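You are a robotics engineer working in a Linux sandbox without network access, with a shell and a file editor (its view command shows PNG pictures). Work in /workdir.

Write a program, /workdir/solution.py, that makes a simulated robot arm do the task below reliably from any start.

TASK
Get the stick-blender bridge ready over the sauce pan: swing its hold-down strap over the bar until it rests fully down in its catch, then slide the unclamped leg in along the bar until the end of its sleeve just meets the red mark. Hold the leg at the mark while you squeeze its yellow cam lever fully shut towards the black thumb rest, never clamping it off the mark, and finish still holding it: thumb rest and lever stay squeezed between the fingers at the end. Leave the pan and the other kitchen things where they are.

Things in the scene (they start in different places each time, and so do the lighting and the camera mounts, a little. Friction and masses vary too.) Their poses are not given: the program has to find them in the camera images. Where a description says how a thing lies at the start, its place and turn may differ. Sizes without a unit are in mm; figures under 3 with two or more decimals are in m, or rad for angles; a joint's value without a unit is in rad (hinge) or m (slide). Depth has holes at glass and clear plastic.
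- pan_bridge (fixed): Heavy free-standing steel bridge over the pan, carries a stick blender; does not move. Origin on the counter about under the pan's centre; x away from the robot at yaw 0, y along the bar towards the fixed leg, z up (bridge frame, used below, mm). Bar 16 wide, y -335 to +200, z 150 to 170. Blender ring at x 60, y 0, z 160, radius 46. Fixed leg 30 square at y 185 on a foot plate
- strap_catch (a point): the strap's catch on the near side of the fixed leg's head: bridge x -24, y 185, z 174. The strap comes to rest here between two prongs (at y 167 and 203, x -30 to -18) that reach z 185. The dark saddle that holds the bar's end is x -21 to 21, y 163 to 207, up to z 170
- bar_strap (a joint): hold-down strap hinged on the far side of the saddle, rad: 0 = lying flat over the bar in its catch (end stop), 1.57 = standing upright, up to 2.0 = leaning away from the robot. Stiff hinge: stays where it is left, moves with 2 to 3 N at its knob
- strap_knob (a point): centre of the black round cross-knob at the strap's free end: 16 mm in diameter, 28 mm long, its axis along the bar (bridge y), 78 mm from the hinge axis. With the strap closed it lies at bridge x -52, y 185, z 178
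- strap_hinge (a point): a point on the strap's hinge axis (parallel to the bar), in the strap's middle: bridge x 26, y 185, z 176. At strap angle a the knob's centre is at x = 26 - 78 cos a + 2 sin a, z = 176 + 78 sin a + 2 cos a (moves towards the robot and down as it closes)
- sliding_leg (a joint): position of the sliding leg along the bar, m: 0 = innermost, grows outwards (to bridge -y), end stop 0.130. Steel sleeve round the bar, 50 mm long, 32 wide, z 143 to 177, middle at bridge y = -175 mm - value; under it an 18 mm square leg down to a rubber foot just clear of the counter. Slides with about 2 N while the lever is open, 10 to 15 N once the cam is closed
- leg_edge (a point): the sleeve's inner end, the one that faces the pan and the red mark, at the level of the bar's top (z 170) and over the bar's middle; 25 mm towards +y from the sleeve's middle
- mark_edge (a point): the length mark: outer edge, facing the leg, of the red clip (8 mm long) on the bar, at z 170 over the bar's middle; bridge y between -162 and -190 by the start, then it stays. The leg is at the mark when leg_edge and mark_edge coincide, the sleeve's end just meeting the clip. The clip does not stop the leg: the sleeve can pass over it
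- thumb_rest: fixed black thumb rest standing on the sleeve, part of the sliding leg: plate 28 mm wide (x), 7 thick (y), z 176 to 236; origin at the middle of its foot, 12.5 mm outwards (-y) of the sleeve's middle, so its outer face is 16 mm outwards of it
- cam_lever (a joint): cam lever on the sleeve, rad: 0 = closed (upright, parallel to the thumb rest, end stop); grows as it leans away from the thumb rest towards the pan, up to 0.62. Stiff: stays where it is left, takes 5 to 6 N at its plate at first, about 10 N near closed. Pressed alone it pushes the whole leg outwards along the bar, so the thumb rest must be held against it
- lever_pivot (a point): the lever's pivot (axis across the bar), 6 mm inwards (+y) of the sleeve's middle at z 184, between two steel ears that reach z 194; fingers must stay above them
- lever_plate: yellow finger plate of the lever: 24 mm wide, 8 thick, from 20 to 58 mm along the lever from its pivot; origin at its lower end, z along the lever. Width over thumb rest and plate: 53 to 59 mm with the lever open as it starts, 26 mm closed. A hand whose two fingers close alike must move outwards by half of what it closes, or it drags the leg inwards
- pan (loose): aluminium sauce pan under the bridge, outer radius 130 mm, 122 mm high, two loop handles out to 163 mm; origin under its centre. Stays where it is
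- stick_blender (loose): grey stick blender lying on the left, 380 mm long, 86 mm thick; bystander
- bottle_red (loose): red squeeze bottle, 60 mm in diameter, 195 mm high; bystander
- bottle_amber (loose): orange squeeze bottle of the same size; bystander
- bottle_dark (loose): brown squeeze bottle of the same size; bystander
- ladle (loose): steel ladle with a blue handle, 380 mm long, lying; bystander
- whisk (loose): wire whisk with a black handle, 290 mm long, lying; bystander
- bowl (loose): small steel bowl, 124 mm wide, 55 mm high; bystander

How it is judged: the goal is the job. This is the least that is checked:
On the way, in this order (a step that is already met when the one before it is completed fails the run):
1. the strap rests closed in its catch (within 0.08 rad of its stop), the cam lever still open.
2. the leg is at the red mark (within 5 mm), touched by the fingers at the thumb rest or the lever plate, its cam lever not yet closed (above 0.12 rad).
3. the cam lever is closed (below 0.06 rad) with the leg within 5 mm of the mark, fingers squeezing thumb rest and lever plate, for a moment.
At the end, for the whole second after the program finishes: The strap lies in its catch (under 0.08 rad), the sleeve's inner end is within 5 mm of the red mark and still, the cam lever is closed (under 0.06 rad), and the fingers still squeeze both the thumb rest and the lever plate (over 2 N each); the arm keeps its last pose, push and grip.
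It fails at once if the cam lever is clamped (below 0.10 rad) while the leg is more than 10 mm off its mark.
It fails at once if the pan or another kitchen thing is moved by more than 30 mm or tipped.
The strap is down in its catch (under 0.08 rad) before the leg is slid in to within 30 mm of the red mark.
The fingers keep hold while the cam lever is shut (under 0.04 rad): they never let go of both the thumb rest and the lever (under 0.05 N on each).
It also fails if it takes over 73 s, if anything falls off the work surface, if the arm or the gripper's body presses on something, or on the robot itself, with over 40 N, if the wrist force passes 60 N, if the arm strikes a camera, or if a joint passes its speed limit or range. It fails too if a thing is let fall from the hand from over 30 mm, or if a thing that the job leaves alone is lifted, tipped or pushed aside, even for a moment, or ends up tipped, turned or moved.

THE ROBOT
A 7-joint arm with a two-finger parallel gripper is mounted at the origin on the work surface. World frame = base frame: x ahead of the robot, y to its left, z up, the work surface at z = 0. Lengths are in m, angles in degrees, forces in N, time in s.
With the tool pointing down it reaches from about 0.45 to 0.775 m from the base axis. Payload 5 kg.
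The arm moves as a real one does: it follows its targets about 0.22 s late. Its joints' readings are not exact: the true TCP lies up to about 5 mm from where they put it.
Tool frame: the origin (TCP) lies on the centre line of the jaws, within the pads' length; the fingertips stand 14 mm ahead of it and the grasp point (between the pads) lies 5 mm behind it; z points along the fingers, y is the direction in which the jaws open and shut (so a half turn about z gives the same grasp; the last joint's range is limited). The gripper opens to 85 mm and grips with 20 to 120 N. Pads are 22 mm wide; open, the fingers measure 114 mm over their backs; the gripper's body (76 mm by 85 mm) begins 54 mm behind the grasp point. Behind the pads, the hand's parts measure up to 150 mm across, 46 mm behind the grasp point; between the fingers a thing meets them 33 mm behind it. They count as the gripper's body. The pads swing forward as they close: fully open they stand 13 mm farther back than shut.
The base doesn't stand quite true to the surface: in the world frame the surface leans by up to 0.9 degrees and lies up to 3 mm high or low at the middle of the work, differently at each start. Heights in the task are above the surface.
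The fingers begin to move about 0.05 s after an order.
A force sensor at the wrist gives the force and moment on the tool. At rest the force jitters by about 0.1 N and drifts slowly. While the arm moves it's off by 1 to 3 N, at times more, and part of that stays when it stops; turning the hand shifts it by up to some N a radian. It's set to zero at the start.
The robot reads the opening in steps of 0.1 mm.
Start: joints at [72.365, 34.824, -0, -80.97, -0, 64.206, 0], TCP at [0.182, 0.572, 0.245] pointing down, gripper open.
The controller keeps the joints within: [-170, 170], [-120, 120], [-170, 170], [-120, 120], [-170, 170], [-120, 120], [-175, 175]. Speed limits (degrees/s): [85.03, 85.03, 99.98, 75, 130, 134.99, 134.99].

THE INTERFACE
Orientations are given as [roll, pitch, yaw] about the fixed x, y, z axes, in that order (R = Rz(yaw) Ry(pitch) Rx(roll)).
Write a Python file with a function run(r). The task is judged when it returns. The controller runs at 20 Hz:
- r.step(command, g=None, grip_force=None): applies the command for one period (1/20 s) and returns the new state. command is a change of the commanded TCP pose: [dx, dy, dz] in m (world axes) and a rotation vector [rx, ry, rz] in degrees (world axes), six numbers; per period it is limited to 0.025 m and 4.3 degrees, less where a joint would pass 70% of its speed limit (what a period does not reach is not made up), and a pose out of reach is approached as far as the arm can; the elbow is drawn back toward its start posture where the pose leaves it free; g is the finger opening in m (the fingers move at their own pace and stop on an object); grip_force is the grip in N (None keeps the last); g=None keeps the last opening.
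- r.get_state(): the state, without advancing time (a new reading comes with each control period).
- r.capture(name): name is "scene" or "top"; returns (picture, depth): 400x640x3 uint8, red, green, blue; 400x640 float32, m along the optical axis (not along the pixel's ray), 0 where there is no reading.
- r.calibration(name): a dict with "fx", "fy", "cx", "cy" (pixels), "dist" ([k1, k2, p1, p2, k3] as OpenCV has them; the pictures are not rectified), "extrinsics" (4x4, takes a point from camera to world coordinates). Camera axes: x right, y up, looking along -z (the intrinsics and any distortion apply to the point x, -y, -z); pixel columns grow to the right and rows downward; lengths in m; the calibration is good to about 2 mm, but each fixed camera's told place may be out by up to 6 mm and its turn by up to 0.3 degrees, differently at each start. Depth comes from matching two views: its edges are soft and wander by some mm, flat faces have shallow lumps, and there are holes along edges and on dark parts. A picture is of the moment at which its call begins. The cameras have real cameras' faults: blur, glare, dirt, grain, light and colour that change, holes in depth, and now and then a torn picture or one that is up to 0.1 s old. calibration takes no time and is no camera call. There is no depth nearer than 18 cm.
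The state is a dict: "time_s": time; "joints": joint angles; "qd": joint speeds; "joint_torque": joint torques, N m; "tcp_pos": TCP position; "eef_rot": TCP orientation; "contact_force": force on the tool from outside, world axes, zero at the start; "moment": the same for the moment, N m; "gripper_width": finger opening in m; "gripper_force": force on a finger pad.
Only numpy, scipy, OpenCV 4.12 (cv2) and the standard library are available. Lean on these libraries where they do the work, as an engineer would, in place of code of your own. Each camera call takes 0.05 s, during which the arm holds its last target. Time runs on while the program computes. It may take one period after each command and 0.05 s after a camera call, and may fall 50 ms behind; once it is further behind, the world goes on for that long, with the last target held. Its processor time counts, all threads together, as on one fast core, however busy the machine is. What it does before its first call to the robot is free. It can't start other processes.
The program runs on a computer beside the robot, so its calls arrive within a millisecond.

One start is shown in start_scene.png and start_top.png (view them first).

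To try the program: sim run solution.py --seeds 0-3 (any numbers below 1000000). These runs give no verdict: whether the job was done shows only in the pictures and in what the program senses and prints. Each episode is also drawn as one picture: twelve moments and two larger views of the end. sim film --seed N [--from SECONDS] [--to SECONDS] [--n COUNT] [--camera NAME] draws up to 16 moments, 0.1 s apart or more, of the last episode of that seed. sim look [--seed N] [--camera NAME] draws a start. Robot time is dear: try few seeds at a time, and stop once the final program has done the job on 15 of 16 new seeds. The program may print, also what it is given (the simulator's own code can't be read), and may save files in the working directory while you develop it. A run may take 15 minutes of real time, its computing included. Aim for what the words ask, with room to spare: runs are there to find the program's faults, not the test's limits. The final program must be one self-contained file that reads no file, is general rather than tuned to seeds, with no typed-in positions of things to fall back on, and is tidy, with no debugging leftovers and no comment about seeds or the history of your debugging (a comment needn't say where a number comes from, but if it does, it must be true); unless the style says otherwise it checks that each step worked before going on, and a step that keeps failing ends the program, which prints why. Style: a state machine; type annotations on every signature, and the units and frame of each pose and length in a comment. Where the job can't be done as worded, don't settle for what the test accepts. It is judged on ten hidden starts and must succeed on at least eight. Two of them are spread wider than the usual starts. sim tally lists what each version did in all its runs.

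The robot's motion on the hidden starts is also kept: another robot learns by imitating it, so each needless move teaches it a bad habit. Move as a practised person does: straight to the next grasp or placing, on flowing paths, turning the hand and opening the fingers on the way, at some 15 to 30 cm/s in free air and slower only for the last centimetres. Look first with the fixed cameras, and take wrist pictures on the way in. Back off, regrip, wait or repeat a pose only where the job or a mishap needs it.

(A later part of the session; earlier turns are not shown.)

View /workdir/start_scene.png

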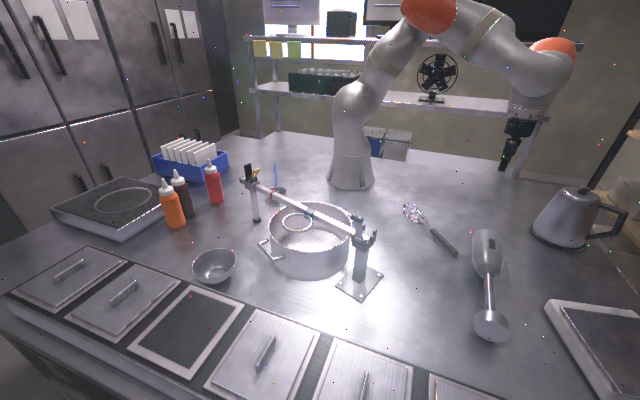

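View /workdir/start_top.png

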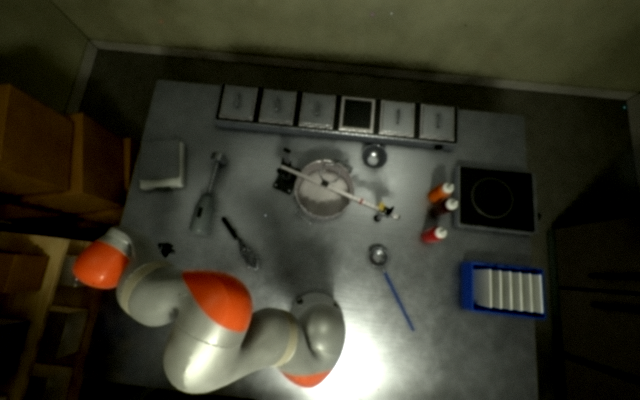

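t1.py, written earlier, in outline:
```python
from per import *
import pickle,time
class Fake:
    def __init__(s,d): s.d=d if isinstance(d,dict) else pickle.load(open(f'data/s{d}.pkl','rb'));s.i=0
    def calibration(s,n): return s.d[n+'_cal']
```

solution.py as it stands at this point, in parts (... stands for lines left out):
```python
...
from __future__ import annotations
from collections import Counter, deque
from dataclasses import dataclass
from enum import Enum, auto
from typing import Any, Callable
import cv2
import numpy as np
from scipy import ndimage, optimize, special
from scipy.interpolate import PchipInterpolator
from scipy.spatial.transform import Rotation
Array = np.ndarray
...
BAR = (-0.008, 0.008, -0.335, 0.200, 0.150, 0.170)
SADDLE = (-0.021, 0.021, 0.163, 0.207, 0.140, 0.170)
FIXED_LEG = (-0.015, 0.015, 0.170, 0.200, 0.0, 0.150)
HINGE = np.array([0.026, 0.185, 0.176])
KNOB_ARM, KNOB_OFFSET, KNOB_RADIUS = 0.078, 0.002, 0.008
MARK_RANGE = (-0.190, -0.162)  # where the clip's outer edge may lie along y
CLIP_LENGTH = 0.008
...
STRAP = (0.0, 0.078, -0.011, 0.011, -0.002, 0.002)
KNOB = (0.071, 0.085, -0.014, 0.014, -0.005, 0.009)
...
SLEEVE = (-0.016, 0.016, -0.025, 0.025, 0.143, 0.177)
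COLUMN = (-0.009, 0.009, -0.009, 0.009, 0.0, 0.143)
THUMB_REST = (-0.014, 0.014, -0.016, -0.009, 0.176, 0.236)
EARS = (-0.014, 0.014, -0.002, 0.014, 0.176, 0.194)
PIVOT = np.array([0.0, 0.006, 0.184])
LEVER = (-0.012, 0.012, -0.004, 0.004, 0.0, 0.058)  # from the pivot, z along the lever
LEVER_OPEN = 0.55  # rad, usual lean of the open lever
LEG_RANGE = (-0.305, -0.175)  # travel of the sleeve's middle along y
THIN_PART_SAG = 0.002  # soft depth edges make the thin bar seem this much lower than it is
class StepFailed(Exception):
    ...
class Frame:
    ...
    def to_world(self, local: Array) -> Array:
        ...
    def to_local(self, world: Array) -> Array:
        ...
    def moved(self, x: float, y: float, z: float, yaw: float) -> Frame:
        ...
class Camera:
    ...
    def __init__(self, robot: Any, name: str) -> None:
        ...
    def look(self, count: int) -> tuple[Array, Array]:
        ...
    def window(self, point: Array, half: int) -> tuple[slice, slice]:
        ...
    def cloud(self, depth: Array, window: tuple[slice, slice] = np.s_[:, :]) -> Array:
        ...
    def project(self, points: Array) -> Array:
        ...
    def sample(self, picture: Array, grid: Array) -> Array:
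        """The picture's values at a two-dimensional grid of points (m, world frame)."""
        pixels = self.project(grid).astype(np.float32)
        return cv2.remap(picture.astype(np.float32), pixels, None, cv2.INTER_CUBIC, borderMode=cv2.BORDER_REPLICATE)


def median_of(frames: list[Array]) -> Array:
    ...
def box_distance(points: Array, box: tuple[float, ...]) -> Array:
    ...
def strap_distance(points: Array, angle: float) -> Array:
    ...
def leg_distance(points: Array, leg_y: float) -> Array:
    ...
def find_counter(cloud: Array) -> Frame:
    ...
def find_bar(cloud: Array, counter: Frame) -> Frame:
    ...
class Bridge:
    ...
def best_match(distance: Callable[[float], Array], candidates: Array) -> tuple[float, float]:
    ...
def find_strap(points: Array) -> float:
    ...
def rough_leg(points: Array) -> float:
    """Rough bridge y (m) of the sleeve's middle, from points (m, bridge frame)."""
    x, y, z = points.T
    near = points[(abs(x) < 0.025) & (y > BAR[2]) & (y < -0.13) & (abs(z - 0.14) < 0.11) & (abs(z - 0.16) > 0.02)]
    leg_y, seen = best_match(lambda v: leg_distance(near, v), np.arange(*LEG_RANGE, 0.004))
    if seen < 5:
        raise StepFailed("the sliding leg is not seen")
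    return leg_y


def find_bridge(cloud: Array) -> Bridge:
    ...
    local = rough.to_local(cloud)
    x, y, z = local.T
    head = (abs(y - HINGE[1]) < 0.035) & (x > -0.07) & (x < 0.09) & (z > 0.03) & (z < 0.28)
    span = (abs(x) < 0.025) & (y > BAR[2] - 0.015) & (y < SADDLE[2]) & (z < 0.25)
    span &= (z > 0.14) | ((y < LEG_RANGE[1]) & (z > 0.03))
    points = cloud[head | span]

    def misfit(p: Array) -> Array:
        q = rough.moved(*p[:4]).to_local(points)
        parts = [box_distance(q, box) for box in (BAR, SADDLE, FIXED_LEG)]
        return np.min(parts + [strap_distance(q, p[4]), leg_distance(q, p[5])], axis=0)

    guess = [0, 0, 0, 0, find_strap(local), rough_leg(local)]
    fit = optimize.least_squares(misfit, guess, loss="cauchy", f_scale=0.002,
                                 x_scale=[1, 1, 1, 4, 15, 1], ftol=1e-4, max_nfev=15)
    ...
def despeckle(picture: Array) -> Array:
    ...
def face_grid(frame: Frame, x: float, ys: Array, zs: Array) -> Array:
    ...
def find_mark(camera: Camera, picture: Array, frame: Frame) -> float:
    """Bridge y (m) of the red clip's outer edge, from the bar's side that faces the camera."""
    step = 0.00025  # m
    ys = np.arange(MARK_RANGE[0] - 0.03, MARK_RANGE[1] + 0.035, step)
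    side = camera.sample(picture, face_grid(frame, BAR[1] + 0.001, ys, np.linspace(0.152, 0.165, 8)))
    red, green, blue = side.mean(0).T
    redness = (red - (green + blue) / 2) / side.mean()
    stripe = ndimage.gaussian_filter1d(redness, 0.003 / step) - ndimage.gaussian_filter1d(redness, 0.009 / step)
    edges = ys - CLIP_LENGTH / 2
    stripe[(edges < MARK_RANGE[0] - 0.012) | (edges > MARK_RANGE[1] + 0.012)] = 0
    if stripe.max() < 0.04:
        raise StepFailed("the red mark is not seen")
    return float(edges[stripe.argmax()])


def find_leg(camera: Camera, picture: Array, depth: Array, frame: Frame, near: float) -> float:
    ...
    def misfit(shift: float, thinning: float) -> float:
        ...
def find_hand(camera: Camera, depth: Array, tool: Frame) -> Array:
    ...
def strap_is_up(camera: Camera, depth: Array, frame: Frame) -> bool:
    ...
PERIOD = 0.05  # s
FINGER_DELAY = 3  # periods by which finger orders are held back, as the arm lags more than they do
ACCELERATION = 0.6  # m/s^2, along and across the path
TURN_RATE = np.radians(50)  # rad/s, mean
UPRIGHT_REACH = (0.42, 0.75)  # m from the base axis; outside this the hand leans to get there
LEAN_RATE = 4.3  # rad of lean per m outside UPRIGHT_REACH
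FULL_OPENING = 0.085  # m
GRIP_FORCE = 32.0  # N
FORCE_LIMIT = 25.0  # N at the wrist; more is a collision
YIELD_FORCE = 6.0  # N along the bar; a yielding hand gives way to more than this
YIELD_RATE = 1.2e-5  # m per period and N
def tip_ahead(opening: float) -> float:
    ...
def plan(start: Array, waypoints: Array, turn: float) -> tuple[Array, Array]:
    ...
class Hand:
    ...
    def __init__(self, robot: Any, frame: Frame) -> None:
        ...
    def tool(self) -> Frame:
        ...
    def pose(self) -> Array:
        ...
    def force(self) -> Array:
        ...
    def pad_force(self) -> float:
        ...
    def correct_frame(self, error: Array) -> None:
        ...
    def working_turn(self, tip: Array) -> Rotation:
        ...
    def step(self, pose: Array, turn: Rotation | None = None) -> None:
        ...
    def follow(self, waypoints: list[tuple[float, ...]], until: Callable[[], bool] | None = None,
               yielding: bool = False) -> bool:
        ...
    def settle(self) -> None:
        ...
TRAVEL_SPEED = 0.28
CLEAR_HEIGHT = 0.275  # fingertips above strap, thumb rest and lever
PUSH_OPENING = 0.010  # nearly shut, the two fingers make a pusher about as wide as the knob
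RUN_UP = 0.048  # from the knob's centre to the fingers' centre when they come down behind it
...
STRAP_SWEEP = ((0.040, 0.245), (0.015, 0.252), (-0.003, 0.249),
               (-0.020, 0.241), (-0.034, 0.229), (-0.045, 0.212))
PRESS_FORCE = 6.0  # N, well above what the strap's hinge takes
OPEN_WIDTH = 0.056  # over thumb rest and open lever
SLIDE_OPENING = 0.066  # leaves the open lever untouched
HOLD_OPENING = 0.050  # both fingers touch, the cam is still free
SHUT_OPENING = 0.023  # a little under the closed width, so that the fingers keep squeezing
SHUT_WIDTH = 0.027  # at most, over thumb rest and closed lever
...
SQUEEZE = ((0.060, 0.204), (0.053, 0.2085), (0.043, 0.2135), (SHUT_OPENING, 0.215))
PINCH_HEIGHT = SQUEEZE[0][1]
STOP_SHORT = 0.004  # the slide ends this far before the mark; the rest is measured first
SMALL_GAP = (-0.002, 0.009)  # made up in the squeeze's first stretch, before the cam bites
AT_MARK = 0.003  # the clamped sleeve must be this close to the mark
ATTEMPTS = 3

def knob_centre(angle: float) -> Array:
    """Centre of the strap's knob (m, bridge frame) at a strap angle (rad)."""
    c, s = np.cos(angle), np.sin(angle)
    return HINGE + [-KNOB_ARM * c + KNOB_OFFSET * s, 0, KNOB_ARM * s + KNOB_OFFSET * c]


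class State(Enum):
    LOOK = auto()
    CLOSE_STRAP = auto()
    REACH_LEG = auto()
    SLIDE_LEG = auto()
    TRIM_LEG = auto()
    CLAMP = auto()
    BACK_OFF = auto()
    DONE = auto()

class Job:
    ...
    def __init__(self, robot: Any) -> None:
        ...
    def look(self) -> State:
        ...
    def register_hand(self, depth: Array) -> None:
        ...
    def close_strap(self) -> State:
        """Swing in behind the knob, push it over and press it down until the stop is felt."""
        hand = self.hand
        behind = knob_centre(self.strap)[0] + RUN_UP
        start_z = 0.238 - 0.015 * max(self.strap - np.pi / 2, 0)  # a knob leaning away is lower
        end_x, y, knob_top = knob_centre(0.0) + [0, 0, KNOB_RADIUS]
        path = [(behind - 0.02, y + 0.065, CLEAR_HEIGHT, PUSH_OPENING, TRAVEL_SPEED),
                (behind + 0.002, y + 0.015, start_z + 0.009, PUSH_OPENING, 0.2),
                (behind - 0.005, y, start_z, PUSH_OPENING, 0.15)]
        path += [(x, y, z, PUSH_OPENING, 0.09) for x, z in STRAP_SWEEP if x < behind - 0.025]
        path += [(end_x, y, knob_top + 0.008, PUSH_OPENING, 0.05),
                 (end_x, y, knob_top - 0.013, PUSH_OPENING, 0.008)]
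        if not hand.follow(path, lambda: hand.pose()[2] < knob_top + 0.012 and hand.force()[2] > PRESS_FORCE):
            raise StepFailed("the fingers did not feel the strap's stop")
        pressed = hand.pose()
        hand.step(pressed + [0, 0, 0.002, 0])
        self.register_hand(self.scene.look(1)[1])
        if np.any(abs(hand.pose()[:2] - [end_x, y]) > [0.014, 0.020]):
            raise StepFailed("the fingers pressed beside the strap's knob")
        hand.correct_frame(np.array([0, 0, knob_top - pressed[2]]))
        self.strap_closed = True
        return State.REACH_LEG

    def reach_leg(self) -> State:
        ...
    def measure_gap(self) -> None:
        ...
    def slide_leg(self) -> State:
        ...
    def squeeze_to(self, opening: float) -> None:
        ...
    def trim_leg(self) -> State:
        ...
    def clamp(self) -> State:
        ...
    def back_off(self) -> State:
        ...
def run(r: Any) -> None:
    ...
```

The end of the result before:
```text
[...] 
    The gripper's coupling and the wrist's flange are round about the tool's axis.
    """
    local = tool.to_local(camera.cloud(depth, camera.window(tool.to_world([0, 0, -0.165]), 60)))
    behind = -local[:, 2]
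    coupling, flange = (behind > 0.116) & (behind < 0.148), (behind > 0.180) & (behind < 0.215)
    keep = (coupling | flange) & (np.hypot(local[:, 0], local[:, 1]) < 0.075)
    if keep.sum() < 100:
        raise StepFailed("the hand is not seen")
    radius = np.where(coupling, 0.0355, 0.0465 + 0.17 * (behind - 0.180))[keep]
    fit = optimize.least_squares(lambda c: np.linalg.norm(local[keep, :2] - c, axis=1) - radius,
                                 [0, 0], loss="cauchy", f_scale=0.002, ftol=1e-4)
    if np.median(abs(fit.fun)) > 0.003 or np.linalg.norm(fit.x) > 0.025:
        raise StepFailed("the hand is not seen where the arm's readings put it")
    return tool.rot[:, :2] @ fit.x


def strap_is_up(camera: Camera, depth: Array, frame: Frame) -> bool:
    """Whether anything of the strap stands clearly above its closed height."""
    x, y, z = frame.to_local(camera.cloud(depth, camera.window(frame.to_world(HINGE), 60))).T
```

```bash
cd /workdir; python3 - <<'E'
s=open('solution.py').read()
def rep(a,b):
    global s
    assert s.count(a)==1,a
    s=s.replace(a,b)
rep("cv2.INTER_CUBIC, borderMode","cv2.INTER_CUBIC,\n                         borderMode")
rep("""    near = points[(abs(x) < 0.025) & (y > BAR[2]) & (y < -0.13) & (abs(z - 0.14) < 0.11) & (abs(z - 0.16) > 0.02)]
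""","""    off_bar = ((z > 0.03) & (z < 0.14)) | ((z > 0.18) & (z < 0.25))
    near = points[(abs(x) < 0.025) & (y > BAR[2]) & (y < -0.13) & off_bar]
""")
rep("""    stripe = ndimage.gaussian_filter1d(redness, 0.003 / step) - ndimage.gaussian_filter1d(redness, 0.009 / step)
""","""    narrow, wide = (ndimage.gaussian_filter1d(redness, sigma / step) for sigma in (0.003, 0.009))
    stripe = narrow - wide
""")
rep('''        if not hand.follow(path, lambda: hand.pose()[2] < knob_top + 0.012 and hand.force()[2] > PRESS_FORCE):
''','''
        def stop_felt() -> bool:
            return hand.pose()[2] < knob_top + 0.012 and hand.force()[2] > PRESS_FORCE

        if not hand.follow(path, until=stop_felt):
''')
rep("class State(Enum):\n",'class State(Enum):\n    """The steps of the job; TRIM_LEG and BACK_OFF are only for mishaps."""\n\n')
rep('''    def misfit(p: Array) -> Array:
''','''    def misfit(p: Array) -> Array:
        """Distances (m) for p = shift x, y, z (m), yaw (rad), strap angle (rad), leg y (m)."""
''')
open('solution.py','w').write(s)
E
cat > tc.py <<'E'
from solution import *
from t1 import Fake
for s in range(12):
    r=Fake(s);c=Camera(r,'scene');im,D=c.look(5);b=find_bridge(c.cloud(D));st=r.d['st']
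    tool=Frame(Rotation.from_euler('xyz',st['eef_rot'],degrees=True).as_matrix(),st['tcp_pos'])
    H=np.array([find_hand(c,d,tool) for p,d in r.d['scene']])*1e3
    row=[round(float(np.abs(cv2.blur(p.astype('f4')-im,(3,3))).mean((1,2)).max()),1) for p,d in r.d['scene']]
    ys=np.arange(-.22,-.127,.00025);sd=c.sample(im,face_grid(b.frame,.009,ys,np.linspace(.152,.165,8)));R,G,B=sd.mean(0).T;q=(R-(G+B)/2)/sd.mean()
    q=ndimage.gaussian_filter1d(q,12)-ndimage.gaussian_filter1d(q,36)
    print(s,'hand spread',np.ptp(H,axis=0)[:2].round(1),'worst row',row,'stripe %.3f next %.3f'%(q.max(),q[abs(ys-ys[q.argmax()])>.01].max()))
E
python3 tc.py; sed -n '330,$p' solution.py | sed -n '125,330p'
```

```text
0 hand spread [0.5 1.6] worst row [8.8, 20.0, 11.1, 12.6, 14.5, 11.0] stripe 0.203 next 0.050
1 hand spread [0.3 0.9] worst row [2.8, 6.3, 2.8, 4.5, 6.1, 2.8] stripe 0.216 next 0.005
2 hand spread [0.5 0.6] worst row [2.5, 4.6, 2.9, 3.2, 3.7, 2.9] stripe 0.278 next 0.011
3 hand spread [0.4 1.2] worst row [5.3, 1.2, 1.9, 4.1, 5.7, 1.1] stripe 0.250 next 0.013
4 hand spread [0.7 1.2] worst row [6.3, 10.1, 5.9, 7.4, 9.7, 5.8] stripe 0.144 next 0.009
5 hand spread [0.6 1.1] worst row [5.1, 5.7, 4.1, 6.8, 6.0, 4.4] stripe 0.270 next 0.028
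6 hand spread [0.9 0.7] worst row [2.1, 1.8, 1.8, 1.7, 1.9, 2.0] stripe 0.125 next 0.023
7 hand spread [0.6 0.6] worst row [0.8, 1.7, 0.9, 1.0, 1.4, 0.9] stripe 0.392 next 0.011
8 hand spread [1. 1.] worst row [0.3, 0.3, 0.3, 0.3, 0.3, 0.3] stripe 0.106 next 0.013
9 hand spread [0.3 1.1] worst row [1.1, 0.9, 0.8, 0.8, 0.8, 0.8] stripe 0.183 next 0.015
10 hand spread [0.5 1. ] worst row [0.8, 0.7, 0.8, 0.7, 0.7, 0.8] stripe 0.141 next 0.019
11 hand spread [0.9 0.6] worst row [0.3, 0.3, 0.3, 0.3, 0.3, 0.3] stripe 0.093 next 0.066
                self.step(self.pose() + np.r_[0.003 * force / np.linalg.norm(force), 0])
                self.settle()
                raise StepFailed("the hand ran into something")
            if yielding:
                given[1] += YIELD_RATE * (force[1] - np.clip(force[1], -YIELD_FORCE, YIELD_FORCE))
        return False

    def settle(self) -> None:
        """Hold the target until arm and fingers have caught up with it."""
        for count in range(1, 15):
            before = self.pose()
            self.step(self.target)
            if count > FINGER_DELAY and np.abs(self.pose() - before).max() < 0.0003:
                break
        if np.linalg.norm(self.tool().origin - self.tcp) > 0.004:  # the arm dropped part of a move
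            self.tcp, self.turn = self.tool().origin, Rotation.from_matrix(self.tool().rot)
            self.target = self.pose()


# ---- The job. Lengths in m, bridge frame; speeds in m/s. ----
TRAVEL_SPEED = 0.28
CLEAR_HEIGHT = 0.275  # fingertips above strap, thumb rest and lever
PUSH_OPENING = 0.010  # nearly shut, the two fingers make a pusher about as wide as the knob
RUN_UP = 0.048  # from the knob's centre to the fingers' centre when they come down behind it
# Fingertip (x, z): behind the knob, then over it and down with it. The tips must be over the knob
# early, as friction locks a half-closed strap against a push from the side.
STRAP_SWEEP = ((0.040, 0.245), (0.015, 0.252), (-0.003, 0.249),
               (-0.020, 0.241), (-0.034, 0.229), (-0.045, 0.212))
PRESS_FORCE = 6.0  # N, well above what the strap's hinge takes
OPEN_WIDTH = 0.056  # over thumb rest and open lever
SLIDE_OPENING = 0.066  # leaves the open lever untouched
HOLD_OPENING = 0.050  # both fingers touch, the cam is still free
SHUT_OPENING = 0.023  # a little under the closed width, so that the fingers keep squeezing
SHUT_WIDTH = 0.027  # at most, over thumb rest and closed lever
# Opening and fingertip height in the squeeze. The hand rises with the lever's tip, since a pad
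# that rubs down on the leaning lever all but jams it.
SQUEEZE = ((0.060, 0.204), (0.053, 0.2085), (0.043, 0.2135), (SHUT_OPENING, 0.215))
PINCH_HEIGHT = SQUEEZE[0][1]
STOP_SHORT = 0.004  # the slide ends this far before the mark; the rest is measured first
SMALL_GAP = (-0.002, 0.009)  # made up in the squeeze's first stretch, before the cam bites
AT_MARK = 0.003  # the clamped sleeve must be this close to the mark
ATTEMPTS = 3


def knob_centre(angle: float) -> Array:
    """Centre of the strap's knob (m, bridge frame) at a strap angle (rad)."""
    c, s = np.cos(angle), np.sin(angle)
    return HINGE + [-KNOB_ARM * c + KNOB_OFFSET * s, 0, KNOB_ARM * s + KNOB_OFFSET * c]


class State(Enum):
    """The steps of the job; TRIM_LEG and BACK_OFF are only for mishaps."""

    LOOK = auto()
    CLOSE_STRAP = auto()
    REACH_LEG = auto()
    SLIDE_LEG = auto()
    TRIM_LEG = auto()
    CLAMP = auto()
    BACK_OFF = auto()
    DONE = auto()


class Job:
    """One method for each state; it returns the next state or raises StepFailed."""

    hand: Hand
    view: Frame  # the bridge frame as the scene camera sees it, in the world frame
    strap: float  # rad
    leg_y: float  # m, bridge frame: the sleeve's middle before the slide
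    goal_y: float  # m, bridge frame: the sleeve's middle when its end meets the mark
    gap: float  # m from the sleeve's end to the mark, as last seen; negative when past it

    def __init__(self, robot: Any) -> None:
        self.robot = robot
        self.scene, self.top = Camera(robot, "scene"), Camera(robot, "top")
        self.strap_closed = False

    def look(self) -> State:
        """Find bridge, strap, leg and mark. The cameras' errors differ, so their mean is used."""
        picture, depth = self.scene.look(5)
        side = find_bridge(self.scene.cloud(depth))
        try:
            above = find_bridge(self.top.cloud(self.top.look(3)[1]))
            if np.linalg.norm(side.frame.origin - above.frame.origin) > 0.035:
                raise StepFailed("it puts the bridge somewhere else")
        except StepFailed as reason:
            print(f"Going on without the top camera: {reason}")
            above = side
        self.view, self.strap = side.frame, side.strap
        self.leg_y = find_leg(self.scene, picture, depth, self.view, side.leg_y)
        self.goal_y = find_mark(self.scene, picture, self.view) - SLEEVE[3]
        rot = Rotation.from_matrix([side.frame.rot, above.frame.rot]).mean().as_matrix()
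        origin = (side.frame.origin + above.frame.origin) / 2 + [0, 0, THIN_PART_SAG]
        self.hand = Hand(self.robot, Frame(rot, origin))
        return State.CLOSE_STRAP

    def register_hand(self, depth: Array) -> None:
        """Tie the hand's x and y to the scene camera's view, which cancels the calibration errors."""
        tool, pose = self.hand.tool(), self.hand.pose()
        tip = tool.to_world([0, 0, tip_ahead(pose[3])]) + find_hand(self.scene, depth, tool)
        self.hand.correct_frame((self.view.to_local(tip) - pose[:3]) * [1, 1, 0])

    def close_strap(self) -> State:
        """Swing in behind the knob, push it over and press it down until the stop is felt."""
        hand = self.hand
        behind = knob_centre(self.strap)[0] + RUN_UP
        start_z = 0.238 - 0.015 * max(self.strap - np.pi / 2, 0)  # a knob leaning away is lower
        end_x, y, knob_top = knob_centre(0.0) + [0, 0, KNOB_RADIUS]
        path = [(behind - 0.02, y + 0.065, CLEAR_HEIGHT, PUSH_OPENING, TRAVEL_SPEED),
                (behind + 0.002, y + 0.015, start_z + 0.009, PUSH_OPENING, 0.2),
                (behind - 0.005, y, start_z, PUSH_OPENING, 0.15)]
        path += [(x, y, z, PUSH_OPENING, 0.09) for x, z in STRAP_SWEEP if x < behind - 0.025]
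        path += [(end_x, y, knob_top + 0.008, PUSH_OPENING, 0.05),
                 (end_x, y, knob_top - 0.013, PUSH_OPENING, 0.008)]

        def stop_felt() -> bool:
            return hand.pose()[2] < knob_top + 0.012 and hand.force()[2] > PRESS_FORCE

        if not hand.follow(path, until=stop_felt):
            raise StepFailed("the fingers did not feel the strap's stop")
        pressed = hand.pose()
        hand.step(pressed + [0, 0, 0.002, 0])
        self.register_hand(self.scene.look(1)[1])
        if np.any(abs(hand.pose()[:2] - [end_x, y]) > [0.014, 0.020]):
            raise StepFailed("the fingers pressed beside the strap's knob")
        hand.correct_frame(np.array([0, 0, knob_top - pressed[2]]))
        self.strap_closed = True
        return State.REACH_LEG

    def reach_leg(self) -> State:
        """Arc along the bar, opening on the way, and come down astride thumb rest and lever."""
        x, y, z, opening = self.hand.target
        middle = self.leg_y + THUMB_REST[2] + OPEN_WIDTH / 2
        path = []
        if y > 0:
            path += [(x, y - 0.005, z + 0.025, opening, 0.2),
                     (x / 2, y - 0.12, CLEAR_HEIGHT - 0.02, 0.03, TRAVEL_SPEED),
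                     (0, middle + 0.06, CLEAR_HEIGHT - 0.005, FULL_OPENING, TRAVEL_SPEED)]
        path += [(0, middle + 0.001, CLEAR_HEIGHT - 0.022, FULL_OPENING, 0.2),
                 (0, middle, PINCH_HEIGHT + 0.015, FULL_OPENING, 0.11),
                 (0, middle, PINCH_HEIGHT, FULL_OPENING, 0.08)]
        self.hand.follow(path)
        depth = self.scene.look(1)[1]
        if strap_is_up(self.scene, depth, self.view):
            self.strap_closed = False
            raise StepFailed("the strap is not down in its catch")
        self.register_hand(depth)
        return State.SLIDE_LEG

    def measure_gap(self) -> None:
        """See how far the sleeve's end is from the mark; the outer pad is at the thumb rest."""
        _, y, _, opening = self.hand.pose()
        held_y = y - opening / 2 - THUMB_REST[2]
        self.gap = self.goal_y - find_leg(self.scene, *self.scene.look(3), self.view, held_y)

    def slide_leg(self) -> State:
        """Push the leg in by its thumb rest with the outer finger, to just short of the mark."""
        x = self.hand.target[0]
        end = self.goal_y - STOP_SHORT + THUMB_REST[2] + SLIDE_OPENING / 2
        self.hand.follow([(x, end - 0.006, PINCH_HEIGHT, SLIDE_OPENING, 0.09),
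                          (x, end, PINCH_HEIGHT, SLIDE_OPENING, 0.025)], yielding=True)
        self.hand.settle()
        self.measure_gap()
        if self.gap > 0.02:
            raise StepFailed("the leg did not come along with the finger")
        return State.CLAMP if SMALL_GAP[0] < self.gap < SMALL_GAP[1] else State.TRIM_LEG

    def squeeze_to(self, opening: float) -> None:
        """Make up the gap, then close to an opening (m) with the outer pad standing still."""
        x, y, _, now = self.hand.pose()
        outer, self.gap = y - now / 2 + self.gap, 0.0
        stages = [stage for stage in SQUEEZE if opening < stage[0] < now]
        stages.append((opening, np.interp(opening, *zip(*SQUEEZE[::-1]))))
        self.hand.follow([(x, outer + w / 2, height, w, 0.024) for w, height in stages], yielding=True)
        self.hand.settle()

    def trim_leg(self) -> State:
        """After a slide that ended off the mark: hold the leg from both sides and shift it."""
        self.squeeze_to(HOLD_OPENING)
        self.measure_gap()
        if abs(self.gap) > AT_MARK:
            raise StepFailed(f"the leg stays {1000 * self.gap:.1f} mm from the mark")
        return State.CLAMP

    def clamp(self) -> State:
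        """Squeeze the lever shut at the mark, and keep hold."""
        self.squeeze_to(SHUT_OPENING)
        self.measure_gap()
        width = self.hand.pose()[3]
        if width > SHUT_WIDTH:
            raise StepFailed(f"the lever is not shut: the fingers are {1000 * width:.1f} mm apart")
        if self.hand.pad_force() < 5.0:
            raise StepFailed("the fingers do not squeeze thumb rest and lever")
        if abs(self.gap) > AT_MARK:
            raise StepFailed(f"the clamped leg is {1000 * self.gap:.1f} mm from the mark")
        return State.DONE

    def back_off(self) -> State:
        """After a mishap: rise clear, look again, and take up the job where it stands."""
        x, y, _, opening = self.hand.target
        opening = FULL_OPENING if y < 0 else opening
        self.hand.follow([(x, y, CLEAR_HEIGHT + 0.02, opening, 0.12)])
        self.hand.settle()
        picture, depth = self.scene.look(3)
        self.register_hand(depth)
```

```bash
cd /workdir; cat > tm.py <<'E'
from solution import *
from t1 import Fake
import pickle,glob
T=[]
for s in ['s%d'%i for i in range(12)]+['b11','c11','e8','d0','d6']:
    d=pickle.load(open(f'data/{s}.pkl','rb'))
    if 'caps' in d: d['scene']=[o for n,_,o in d['caps'] if n=='scene'][:5]
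    c=Camera(Fake(d),'scene');im,D=c.look(5);b=find_bridge(c.cloud(D))
    ys=np.arange(-.22,-.127,.00025);sd=c.sample(im,face_grid(b.frame,.009,ys,np.linspace(.152,.165,8)));R,G,B=sd.mean(0).T
    dog=lambda q:ndimage.gaussian_filter1d(q,12)-ndimage.gaussian_filter1d(q,36)
    o=''
    for nm,q in(('red',dog(R-(G+B)/2)),('r-g',dog(R-G)),('dark',dog(-G)),('mix',dog(R-1.5*G-.5*B))):
        q=q/sd.mean();o+=' | %s %.1f %.3f %.3f'%(nm,ys[q.argmax()]*1e3-4,q.max(),q[abs(ys-ys[q.argmax()])>.01].max())
    print(s,o)
    I=c.sample(im,face_grid(b.frame,.009,np.arange(-.22,-.127,.0002),np.arange(.19,.14,-.0003)))[...,::-1];T.append(np.clip(I*140/np.median(I),0,255).astype('u1'))
cv2.imwrite('pics/r.png',np.vstack([np.hstack(T[i:i+4]) for i in range(0,16,4)]))
E
python3 tm.py
```

View /workdir/pics/r.png

```text
s0  | red -173.2 0.203 0.050 | r-g -173.0 0.221 0.042 | dark -173.0 0.335 0.041 | mix -173.2 0.538 0.076
s1  | red -180.2 0.216 0.005 | r-g -180.0 0.226 0.003 | dark -180.0 0.242 0.047 | mix -180.0 0.458 0.023
s2  | red -169.5 0.278 0.011 | r-g -169.7 0.289 0.010 | dark -170.5 0.275 0.022 | mix -170.0 0.548 0.029
s3  | red -164.2 0.250 0.013 | r-g -164.2 0.270 0.011 | dark -165.2 0.189 0.011 | mix -164.7 0.437 0.023
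s4  | red -180.5 0.144 0.009 | r-g -180.7 0.144 0.008 | dark -180.2 0.303 0.037 | mix -180.2 0.446 0.040
s5  | red -182.0 0.270 0.028 | r-g -181.7 0.260 0.035 | dark -181.5 0.297 0.045 | mix -181.7 0.564 0.056
s6  | red -168.5 0.125 0.023 | r-g -168.2 0.120 0.019 | dark -168.2 0.253 0.043 | mix -168.2 0.378 0.064
s7  | red -166.0 0.392 0.011 | r-g -165.7 0.395 0.009 | dark -165.7 0.184 0.061 | mix -166.0 0.576 0.036
s8  | red -159.7 0.106 0.013 | r-g -160.0 0.123 0.008 | dark -160.0 0.225 0.043 | mix -160.0 0.331 0.028
s9  | red -168.2 0.183 0.015 | r-g -168.5 0.190 0.010 | dark -169.0 0.312 0.055 | mix -168.7 0.493 0.021
s10  | red -181.2 0.141 0.019 | r-g -180.2 0.139 0.019 | dark -178.7 0.308 0.041 | mix -179.5 0.432 0.059
s11  | red -161.7 0.093 0.066 | r-g -161.5 0.120 0.055 | dark -161.5 0.292 0.075 | mix -161.7 0.385 0.096
b11  | red -162.0 0.093 0.064 | r-g -162.0 0.120 0.052 | dark -162.0 0.291 0.074 | mix -162.0 0.384 0.094
c11  | red -162.2 0.091 0.063 | r-g -162.0 0.118 0.050 | dark -162.2 0.290 0.071 | mix -162.2 0.381 0.093
e8  | red -160.0 0.104 0.012 | r-g -160.0 0.121 0.008 | dark -160.0 0.226 0.046 | mix -160.0 0.329 0.026
d0  | red -172.5 0.184 0.038 | r-g -172.0 0.185 0.028 | dark -172.2 0.292 0.062 | mix -172.2 0.476 0.100
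d6  | red -169.0 0.132 0.018 | r-g -168.7 0.126 0.013 | dark -168.5 0.249 0.057 | mix -168.7 0.381 0.059
```

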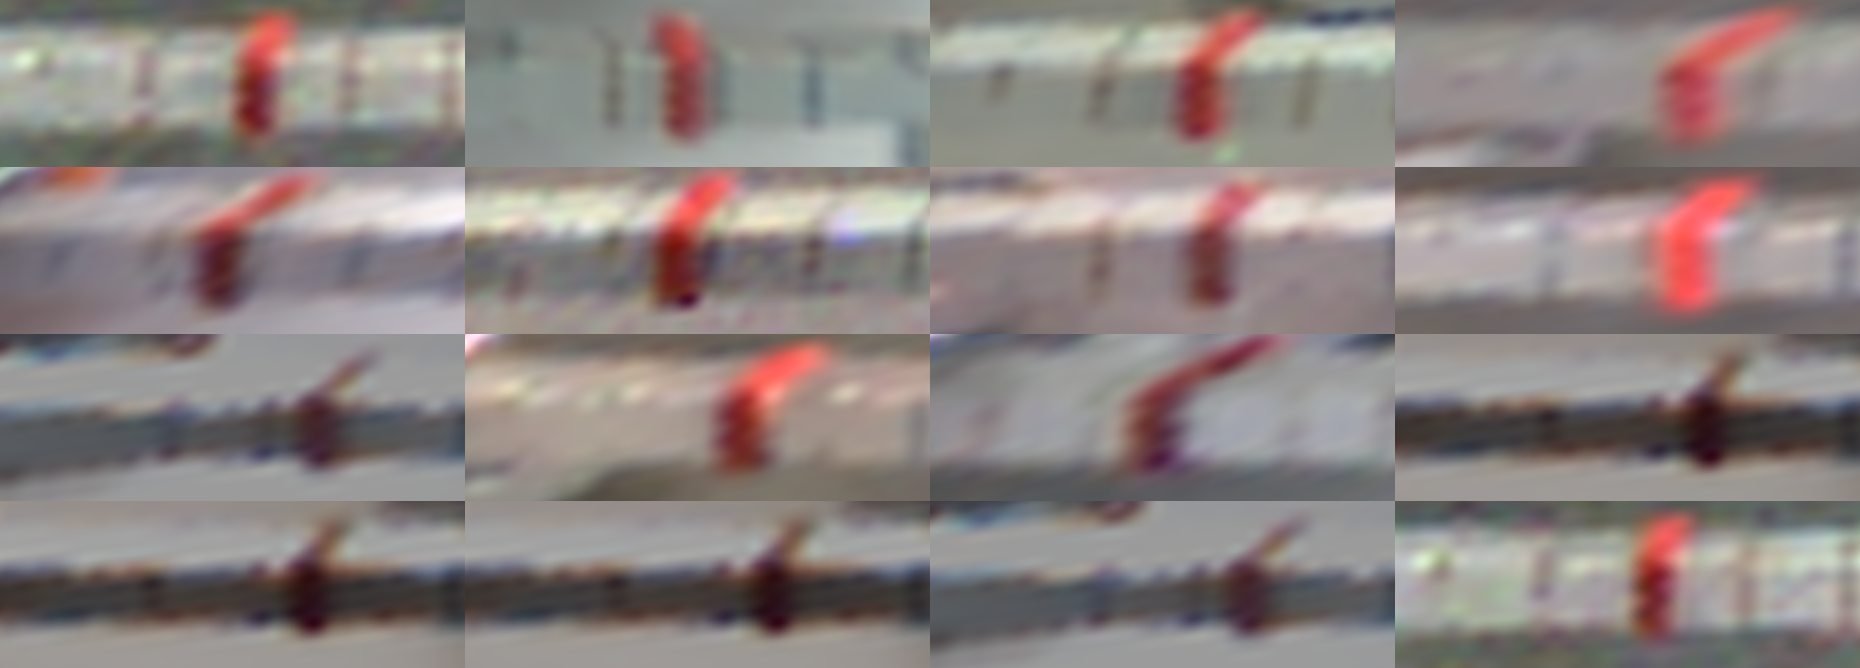

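```bash
cd /workdir; python3 - <<'E'
s=open('solution.py').read()
a="    redness = (red - (green + blue) / 2) / side.mean()\n"
assert a in s
s=s.replace(a,"    redness = (red - 1.5 * green - 0.5 * blue) / side.mean()  # against glare it looks dark red\n").replace("stripe.max() < 0.04","stripe.max() < 0.14")
open('solution.py','w').write(s)
E
sim run solution.py --seeds 1000-1007 | tee f1.log
```

```text
seed 1000: ran (14.52 s, 0.12 s of it while the program computed)
  peaks (forces smoothed over 0.04 s; joint_speed as a share of its limit): {'wrist_N': 18.08, 'joint_speed': 0.32}
  printed:
    Done: strap down, lever shut and held, sleeve +0.4 mm from the mark.
seed 1001: ran (13.77 s, 0.38 s of it while the program computed)
  peaks (forces smoothed over 0.04 s; joint_speed as a share of its limit): {'wrist_N': 17.16, 'joint_speed': 0.29}
  printed:
    Done: strap down, lever shut and held, sleeve +0.4 mm from the mark.
seed 1002: ran (13.97 s, 0.28 s of it while the program computed)
  peaks (forces smoothed over 0.04 s; joint_speed as a share of its limit): {'wrist_N': 18.07, 'joint_speed': 0.34}
  printed:
    Done: strap down, lever shut and held, sleeve +0.2 mm from the mark.
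seed 1003: ran (14.23 s, 0.33 s of it while the program computed)
  peaks (forces smoothed over 0.04 s; joint_speed as a share of its limit): {'wrist_N': 23.12, 'joint_speed': 0.44}
  printed:
    Done: strap down, lever shut and held, sleeve +1.2 mm from the mark.
seed 1004: ran (14.17 s, 0.33 s of it while the program computed)
  peaks (forces smoothed over 0.04 s; joint_speed as a share of its limit): {'wrist_N': 21.38, 'joint_speed': 0.32}
  printed:
    Done: strap down, lever shut and held, sleeve +0.7 mm from the mark.
seed 1005: ran (13.29 s, 0.19 s of it while the program computed)
  peaks (forces smoothed over 0.04 s; joint_speed as a share of its limit): {'wrist_N': 17.2, 'joint_speed': 0.36}
  printed:
    Done: strap down, lever shut and held, sleeve +0.1 mm from the mark.
seed 1006: ran (13.33 s, 0.13 s of it while the program computed)
  peaks (forces smoothed over 0.04 s; joint_speed as a share of its limit): {'wrist_N': 15.14, 'joint_speed': 0.34}
  printed:
    Done: strap down, lever shut and held, sleeve +0.4 mm from the mark.
seed 1007: ran (13.43 s, 0.23 s of it while the program computed)
  peaks (forces smoothed over 0.04 s; joint_speed as a share of its limit): {'wrist_N': 15.87, 'joint_speed': 0.34}
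  printed:
    Done: strap down, lever shut and held, sleeve +0.7 mm from the mark.
seed 1000 drawn, picture: /workdir/pics/film_39_1000.png
seed 1001 drawn, picture: /workdir/pics/film_39_1001.png
seed 1002 drawn, picture: /workdir/pics/film_39_1002.png
seed 1003 drawn, picture: /workdir/pics/film_39_1003.png
seed 1004 drawn, picture: /workdir/pics/film_39_1004.png
seed 1005 drawn, picture: /workdir/pics/film_39_1005.png
seed 1006 drawn, picture: /workdir/pics/film_39_1006.png
seed 1007 drawn, picture: /workdir/pics/film_39_1007.png
8 run
```

```bash
cd /workdir; sim run solution.py --seeds 1008-1015 | grep -v -e printed -e drawn; python3 - <<'E'
import cv2,glob,numpy as np
T=[]
for s in range(1000,1016):
    I=cv2.imread(glob.glob(f'pics/film_*_{s}.png')[0]);J=I[675:,600:][150:350,130:470]
    J=cv2.resize(J,None,fx=1.9,fy=1.9,interpolation=cv2.INTER_CUBIC);cv2.putText(J,str(s),(5,20),0,.7,(0,255,255),2);T.append(J)
T+= [T[0]*0]*2
cv2.imwrite('pics/r1.png',np.vstack([np.hstack(T[i:i+3]) for i in range(0,9,3)]));cv2.imwrite('pics/r2.png',np.vstack([np.hstack(T[i:i+3]) for i in range(9,18,3)]))
E
```

View /workdir/pics/r1.png

View /workdir/pics/r2.png

```text
seed 1008: ran (13.14 s, 0.29 s of it while the program computed)
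  peaks (forces smoothed over 0.04 s; joint_speed as a share of its limit): {'wrist_N': 17.38, 'joint_speed': 0.32}
    Done: strap down, lever shut and held, sleeve -0.8 mm from the mark.
seed 1009: ran (14.5 s, 0.1 s of it while the program computed)
  peaks (forces smoothed over 0.04 s; joint_speed as a share of its limit): {'wrist_N': 15.76, 'joint_speed': 0.31}
    Done: strap down, lever shut and held, sleeve +0.5 mm from the mark.
seed 1010: ran (13.2 s, 0.1 s of it while the program computed)
  peaks (forces smoothed over 0.04 s; joint_speed as a share of its limit): {'wrist_N': 17.62, 'joint_speed': 0.32}
    Done: strap down, lever shut and held, sleeve -0.1 mm from the mark.
seed 1011: ran (14.18 s, 0.28 s of it while the program computed)
  peaks (forces smoothed over 0.04 s; joint_speed as a share of its limit): {'wrist_N': 27.49, 'joint_speed': 0.34}
    Done: strap down, lever shut and held, sleeve +0.7 mm from the mark.
seed 1012: ran (14.31 s, 0.46 s of it while the program computed)
  peaks (forces smoothed over 0.04 s; joint_speed as a share of its limit): {'wrist_N': 14.31, 'joint_speed': 0.37}
    Done: strap down, lever shut and held, sleeve -0.1 mm from the mark.
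seed 1013: ran (14.37 s, 0.32 s of it while the program computed)
  peaks (forces smoothed over 0.04 s; joint_speed as a share of its limit): {'wrist_N': 16.53, 'joint_speed': 0.46}
    Done: strap down, lever shut and held, sleeve +0.1 mm from the mark.
seed 1014: ran (13.41 s, 0.31 s of it while the program computed)
  peaks (forces smoothed over 0.04 s; joint_speed as a share of its limit): {'wrist_N': 18.41, 'joint_speed': 0.38}
    Done: strap down, lever shut and held, sleeve +0.2 mm from the mark.
seed 1015: ran (14.17 s, 0.42 s of it while the program computed)
  peaks (forces smoothed over 0.04 s; joint_speed as a share of its limit): {'wrist_N': 18.26, 'joint_speed': 0.32}
    Done: strap down, lever shut and held, sleeve +0.4 mm from the mark.
8 run
```

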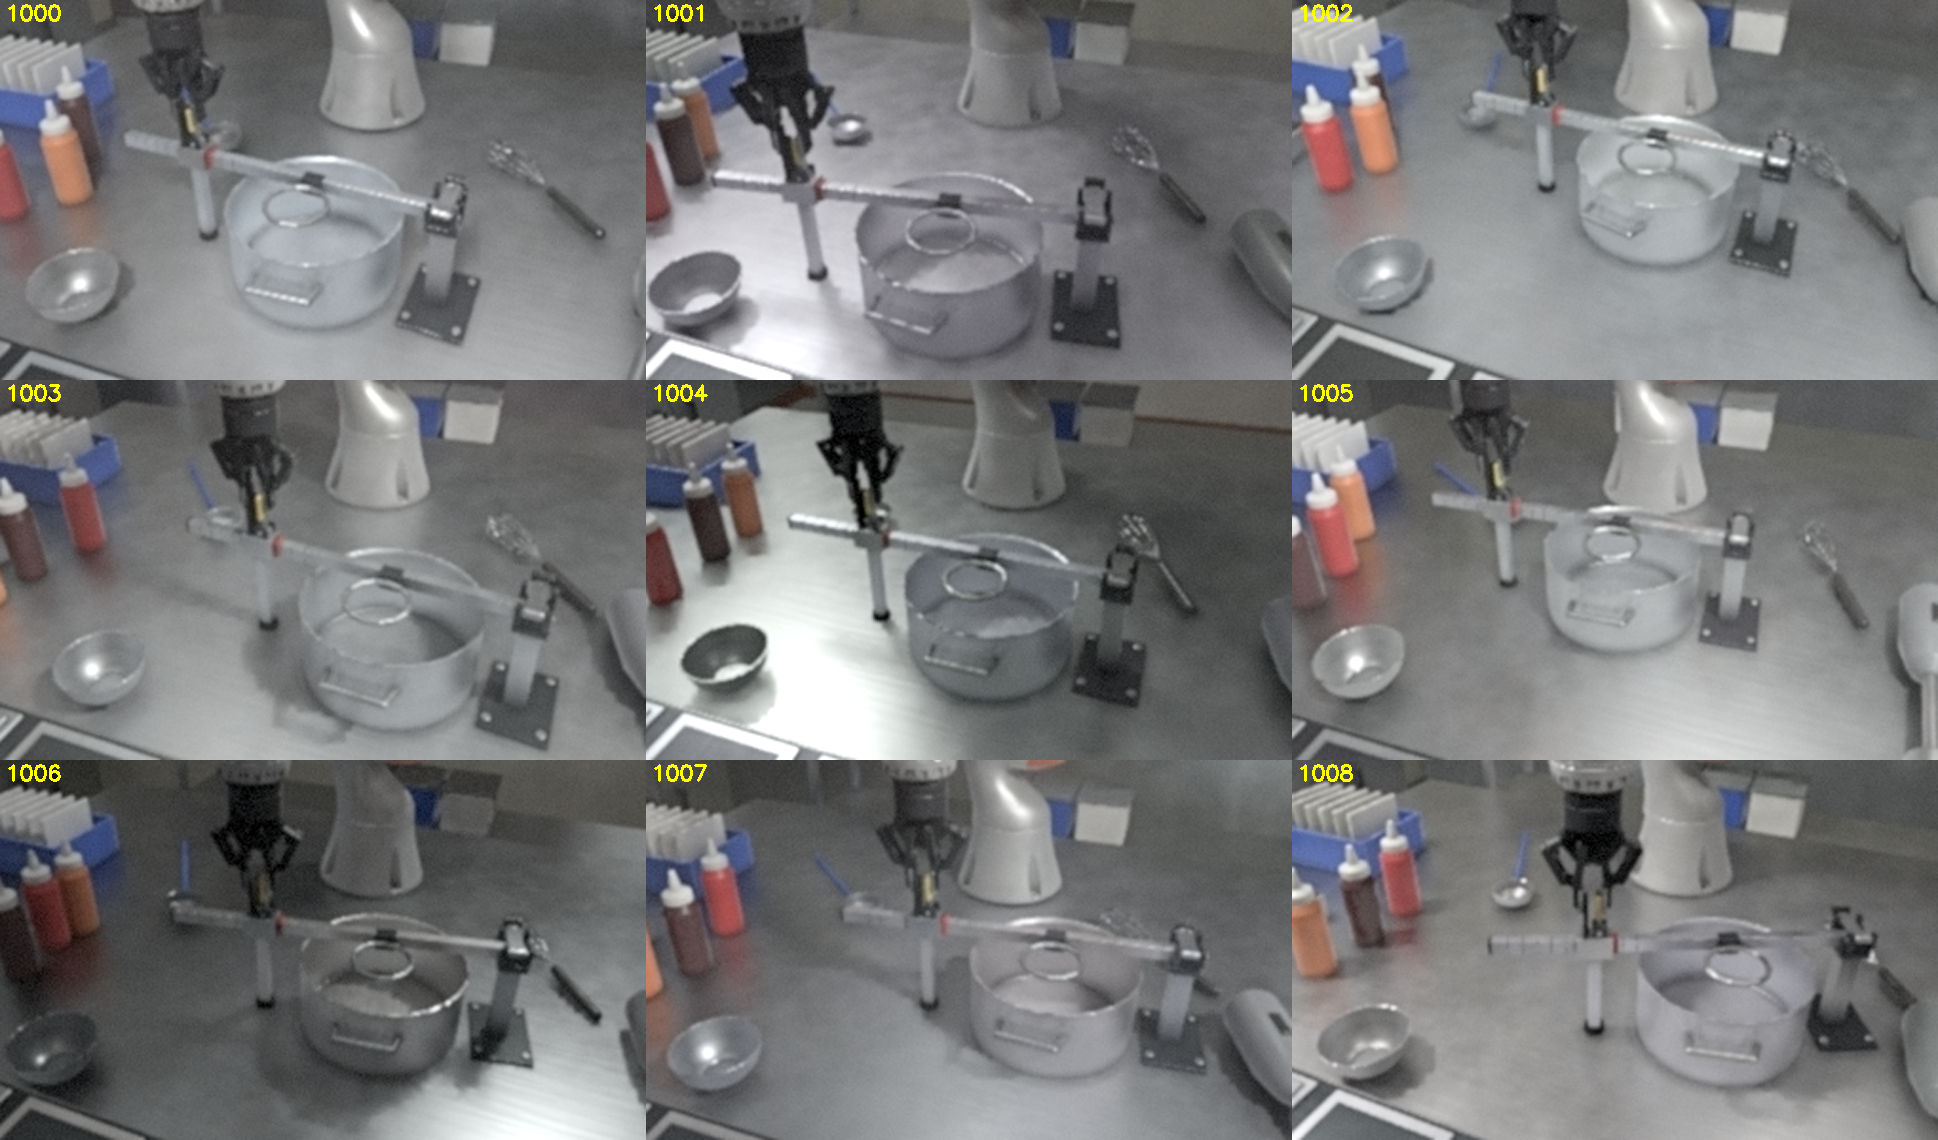

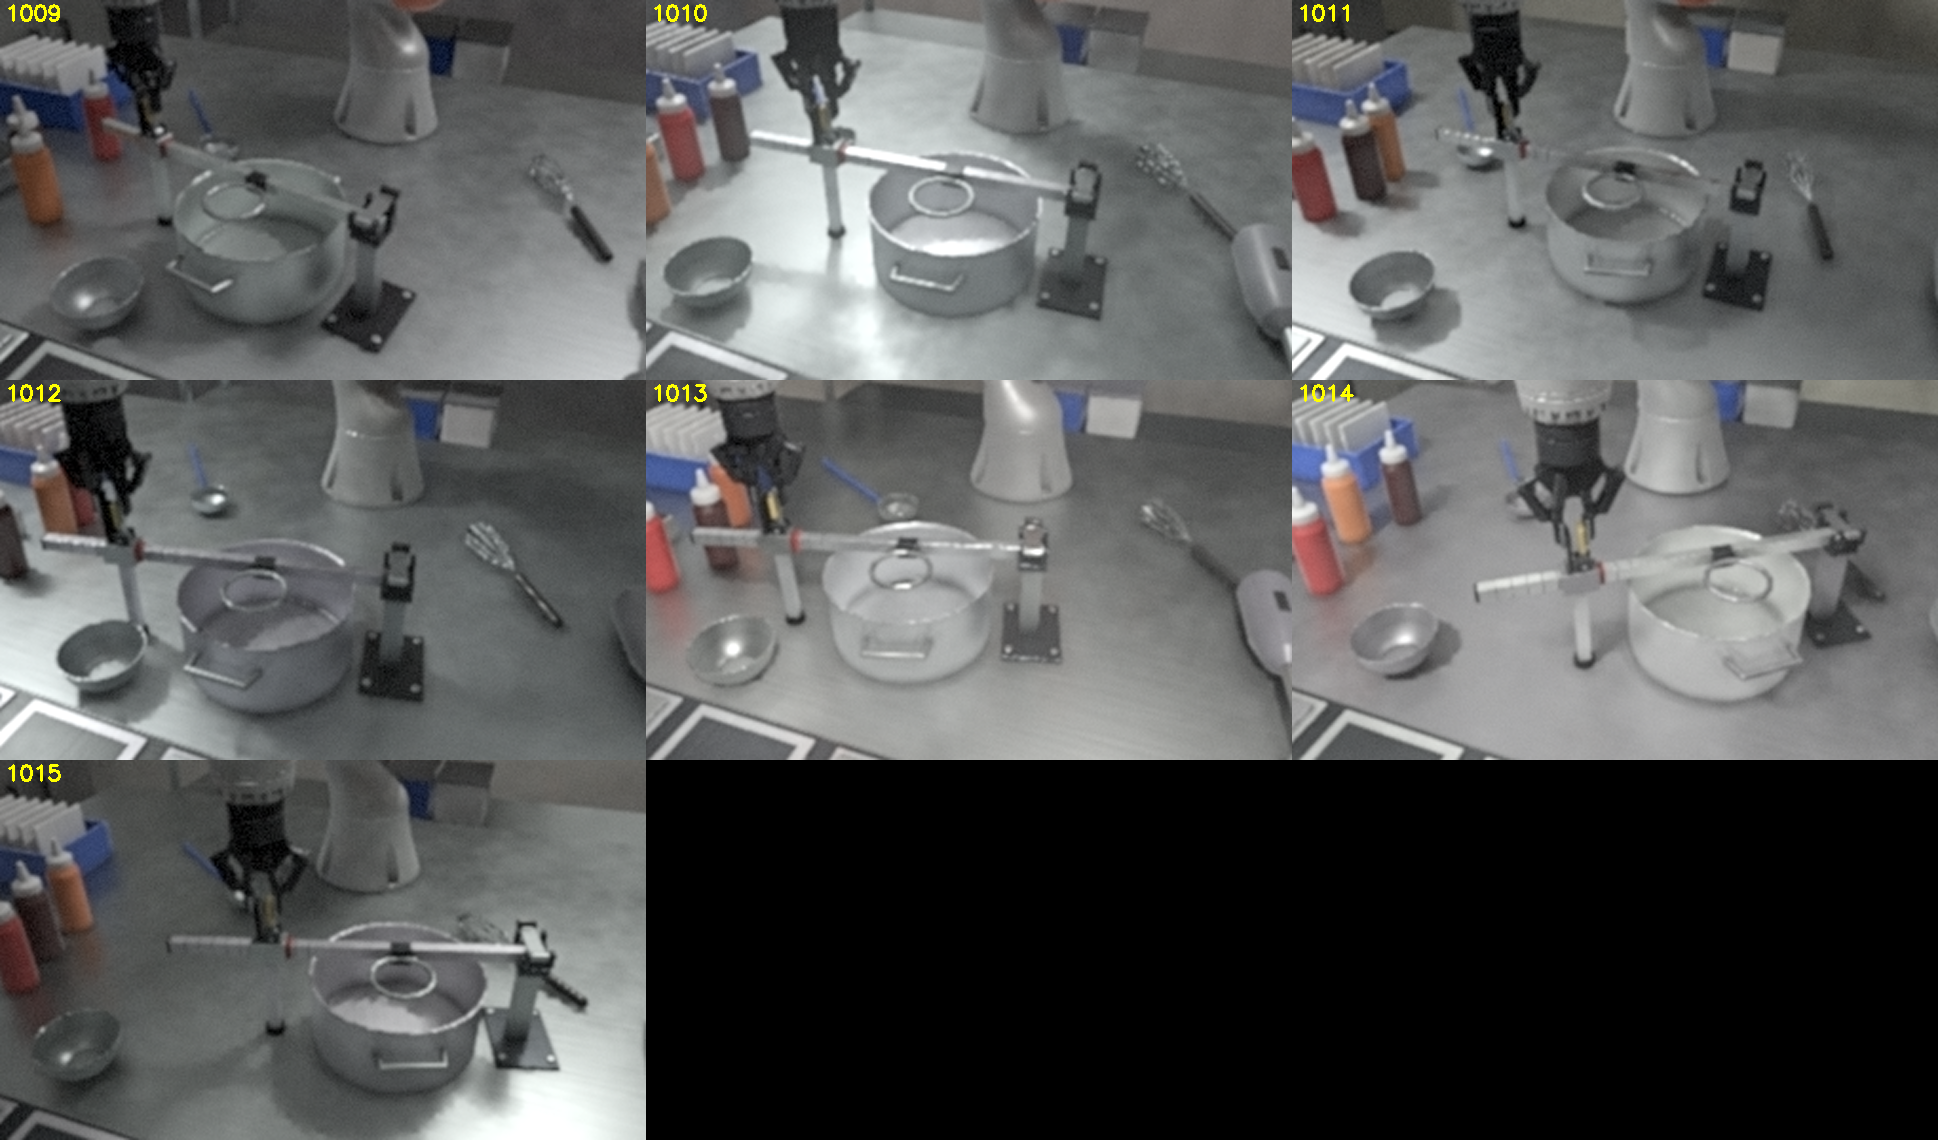

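```bash
cd /workdir; sim tally solution.py | tail -8; grep -n -i -e "print(" -e seed -e "open(" solution.py; wc -l solution.py; python3 - <<'E'
import ast
for f in ast.walk(ast.parse(open('/workdir/solution.py').read())):
    if isinstance(f,ast.FunctionDef) and (f.returns is None or any(a.annotation is None and a.arg!='self' for a in f.args.args)): print('unannotated',f.name)
E
mkdir -p dev; for f in *.py *.log *.sh *.txt; do [ $f = solution.py ] || mv $f dev/; done; mv data dev/; rm -rf __pycache__; ls
```

```text
version 4, dev.py: 2 runs, on seeds 10-11; peak wrist force 42 N, highest fall 0 mm, largest shift of a thing to be left alone 0 mm
version 5, dev.py: 2 runs, on seeds 10-11; peak wrist force 20 N, highest fall 0 mm, largest shift of a thing to be left alone 0 mm
version 6, dev.py: 8 runs, on seeds 0-7; peak wrist force 23 N, highest fall 0 mm, largest shift of a thing to be left alone 0 mm
version 7, dev.py: 1 runs, on seeds 10; peak wrist force 14 N, highest fall 0 mm, largest shift of a thing to be left alone 0 mm
version 8, dev.py: 1 runs, on seeds 8; peak wrist force 20 N, highest fall 0 mm, largest shift of a thing to be left alone 0 mm
version 9, dev.py: 1 runs, on seeds 9; peak wrist force 36 N, highest fall 0 mm, largest shift of a thing to be left alone 0 mm
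version 10, dev.py: 1 runs, on seeds 9; peak wrist force 23 N, highest fall 0 mm, largest shift of a thing to be left alone 0 mm
version 11, solution.py as it stands: 16 runs, on seeds 1000-1015; peak wrist force 28 N, highest fall 0 mm, largest shift of a thing to be left alone 0 mm
541:            print(f"Going on without the top camera: {reason}")
688:            print(f"{state.name} failed: {reason}")
690:                print(f"Giving up: {state.name} failed {ATTEMPTS} times.")
693:    print(f"Done: strap down, lever shut and held, sleeve {1000 * job.gap:+.1f} mm from the mark.")
693 solution.py
dev
pics
solution.py
start_scene.png
start_top.png
```

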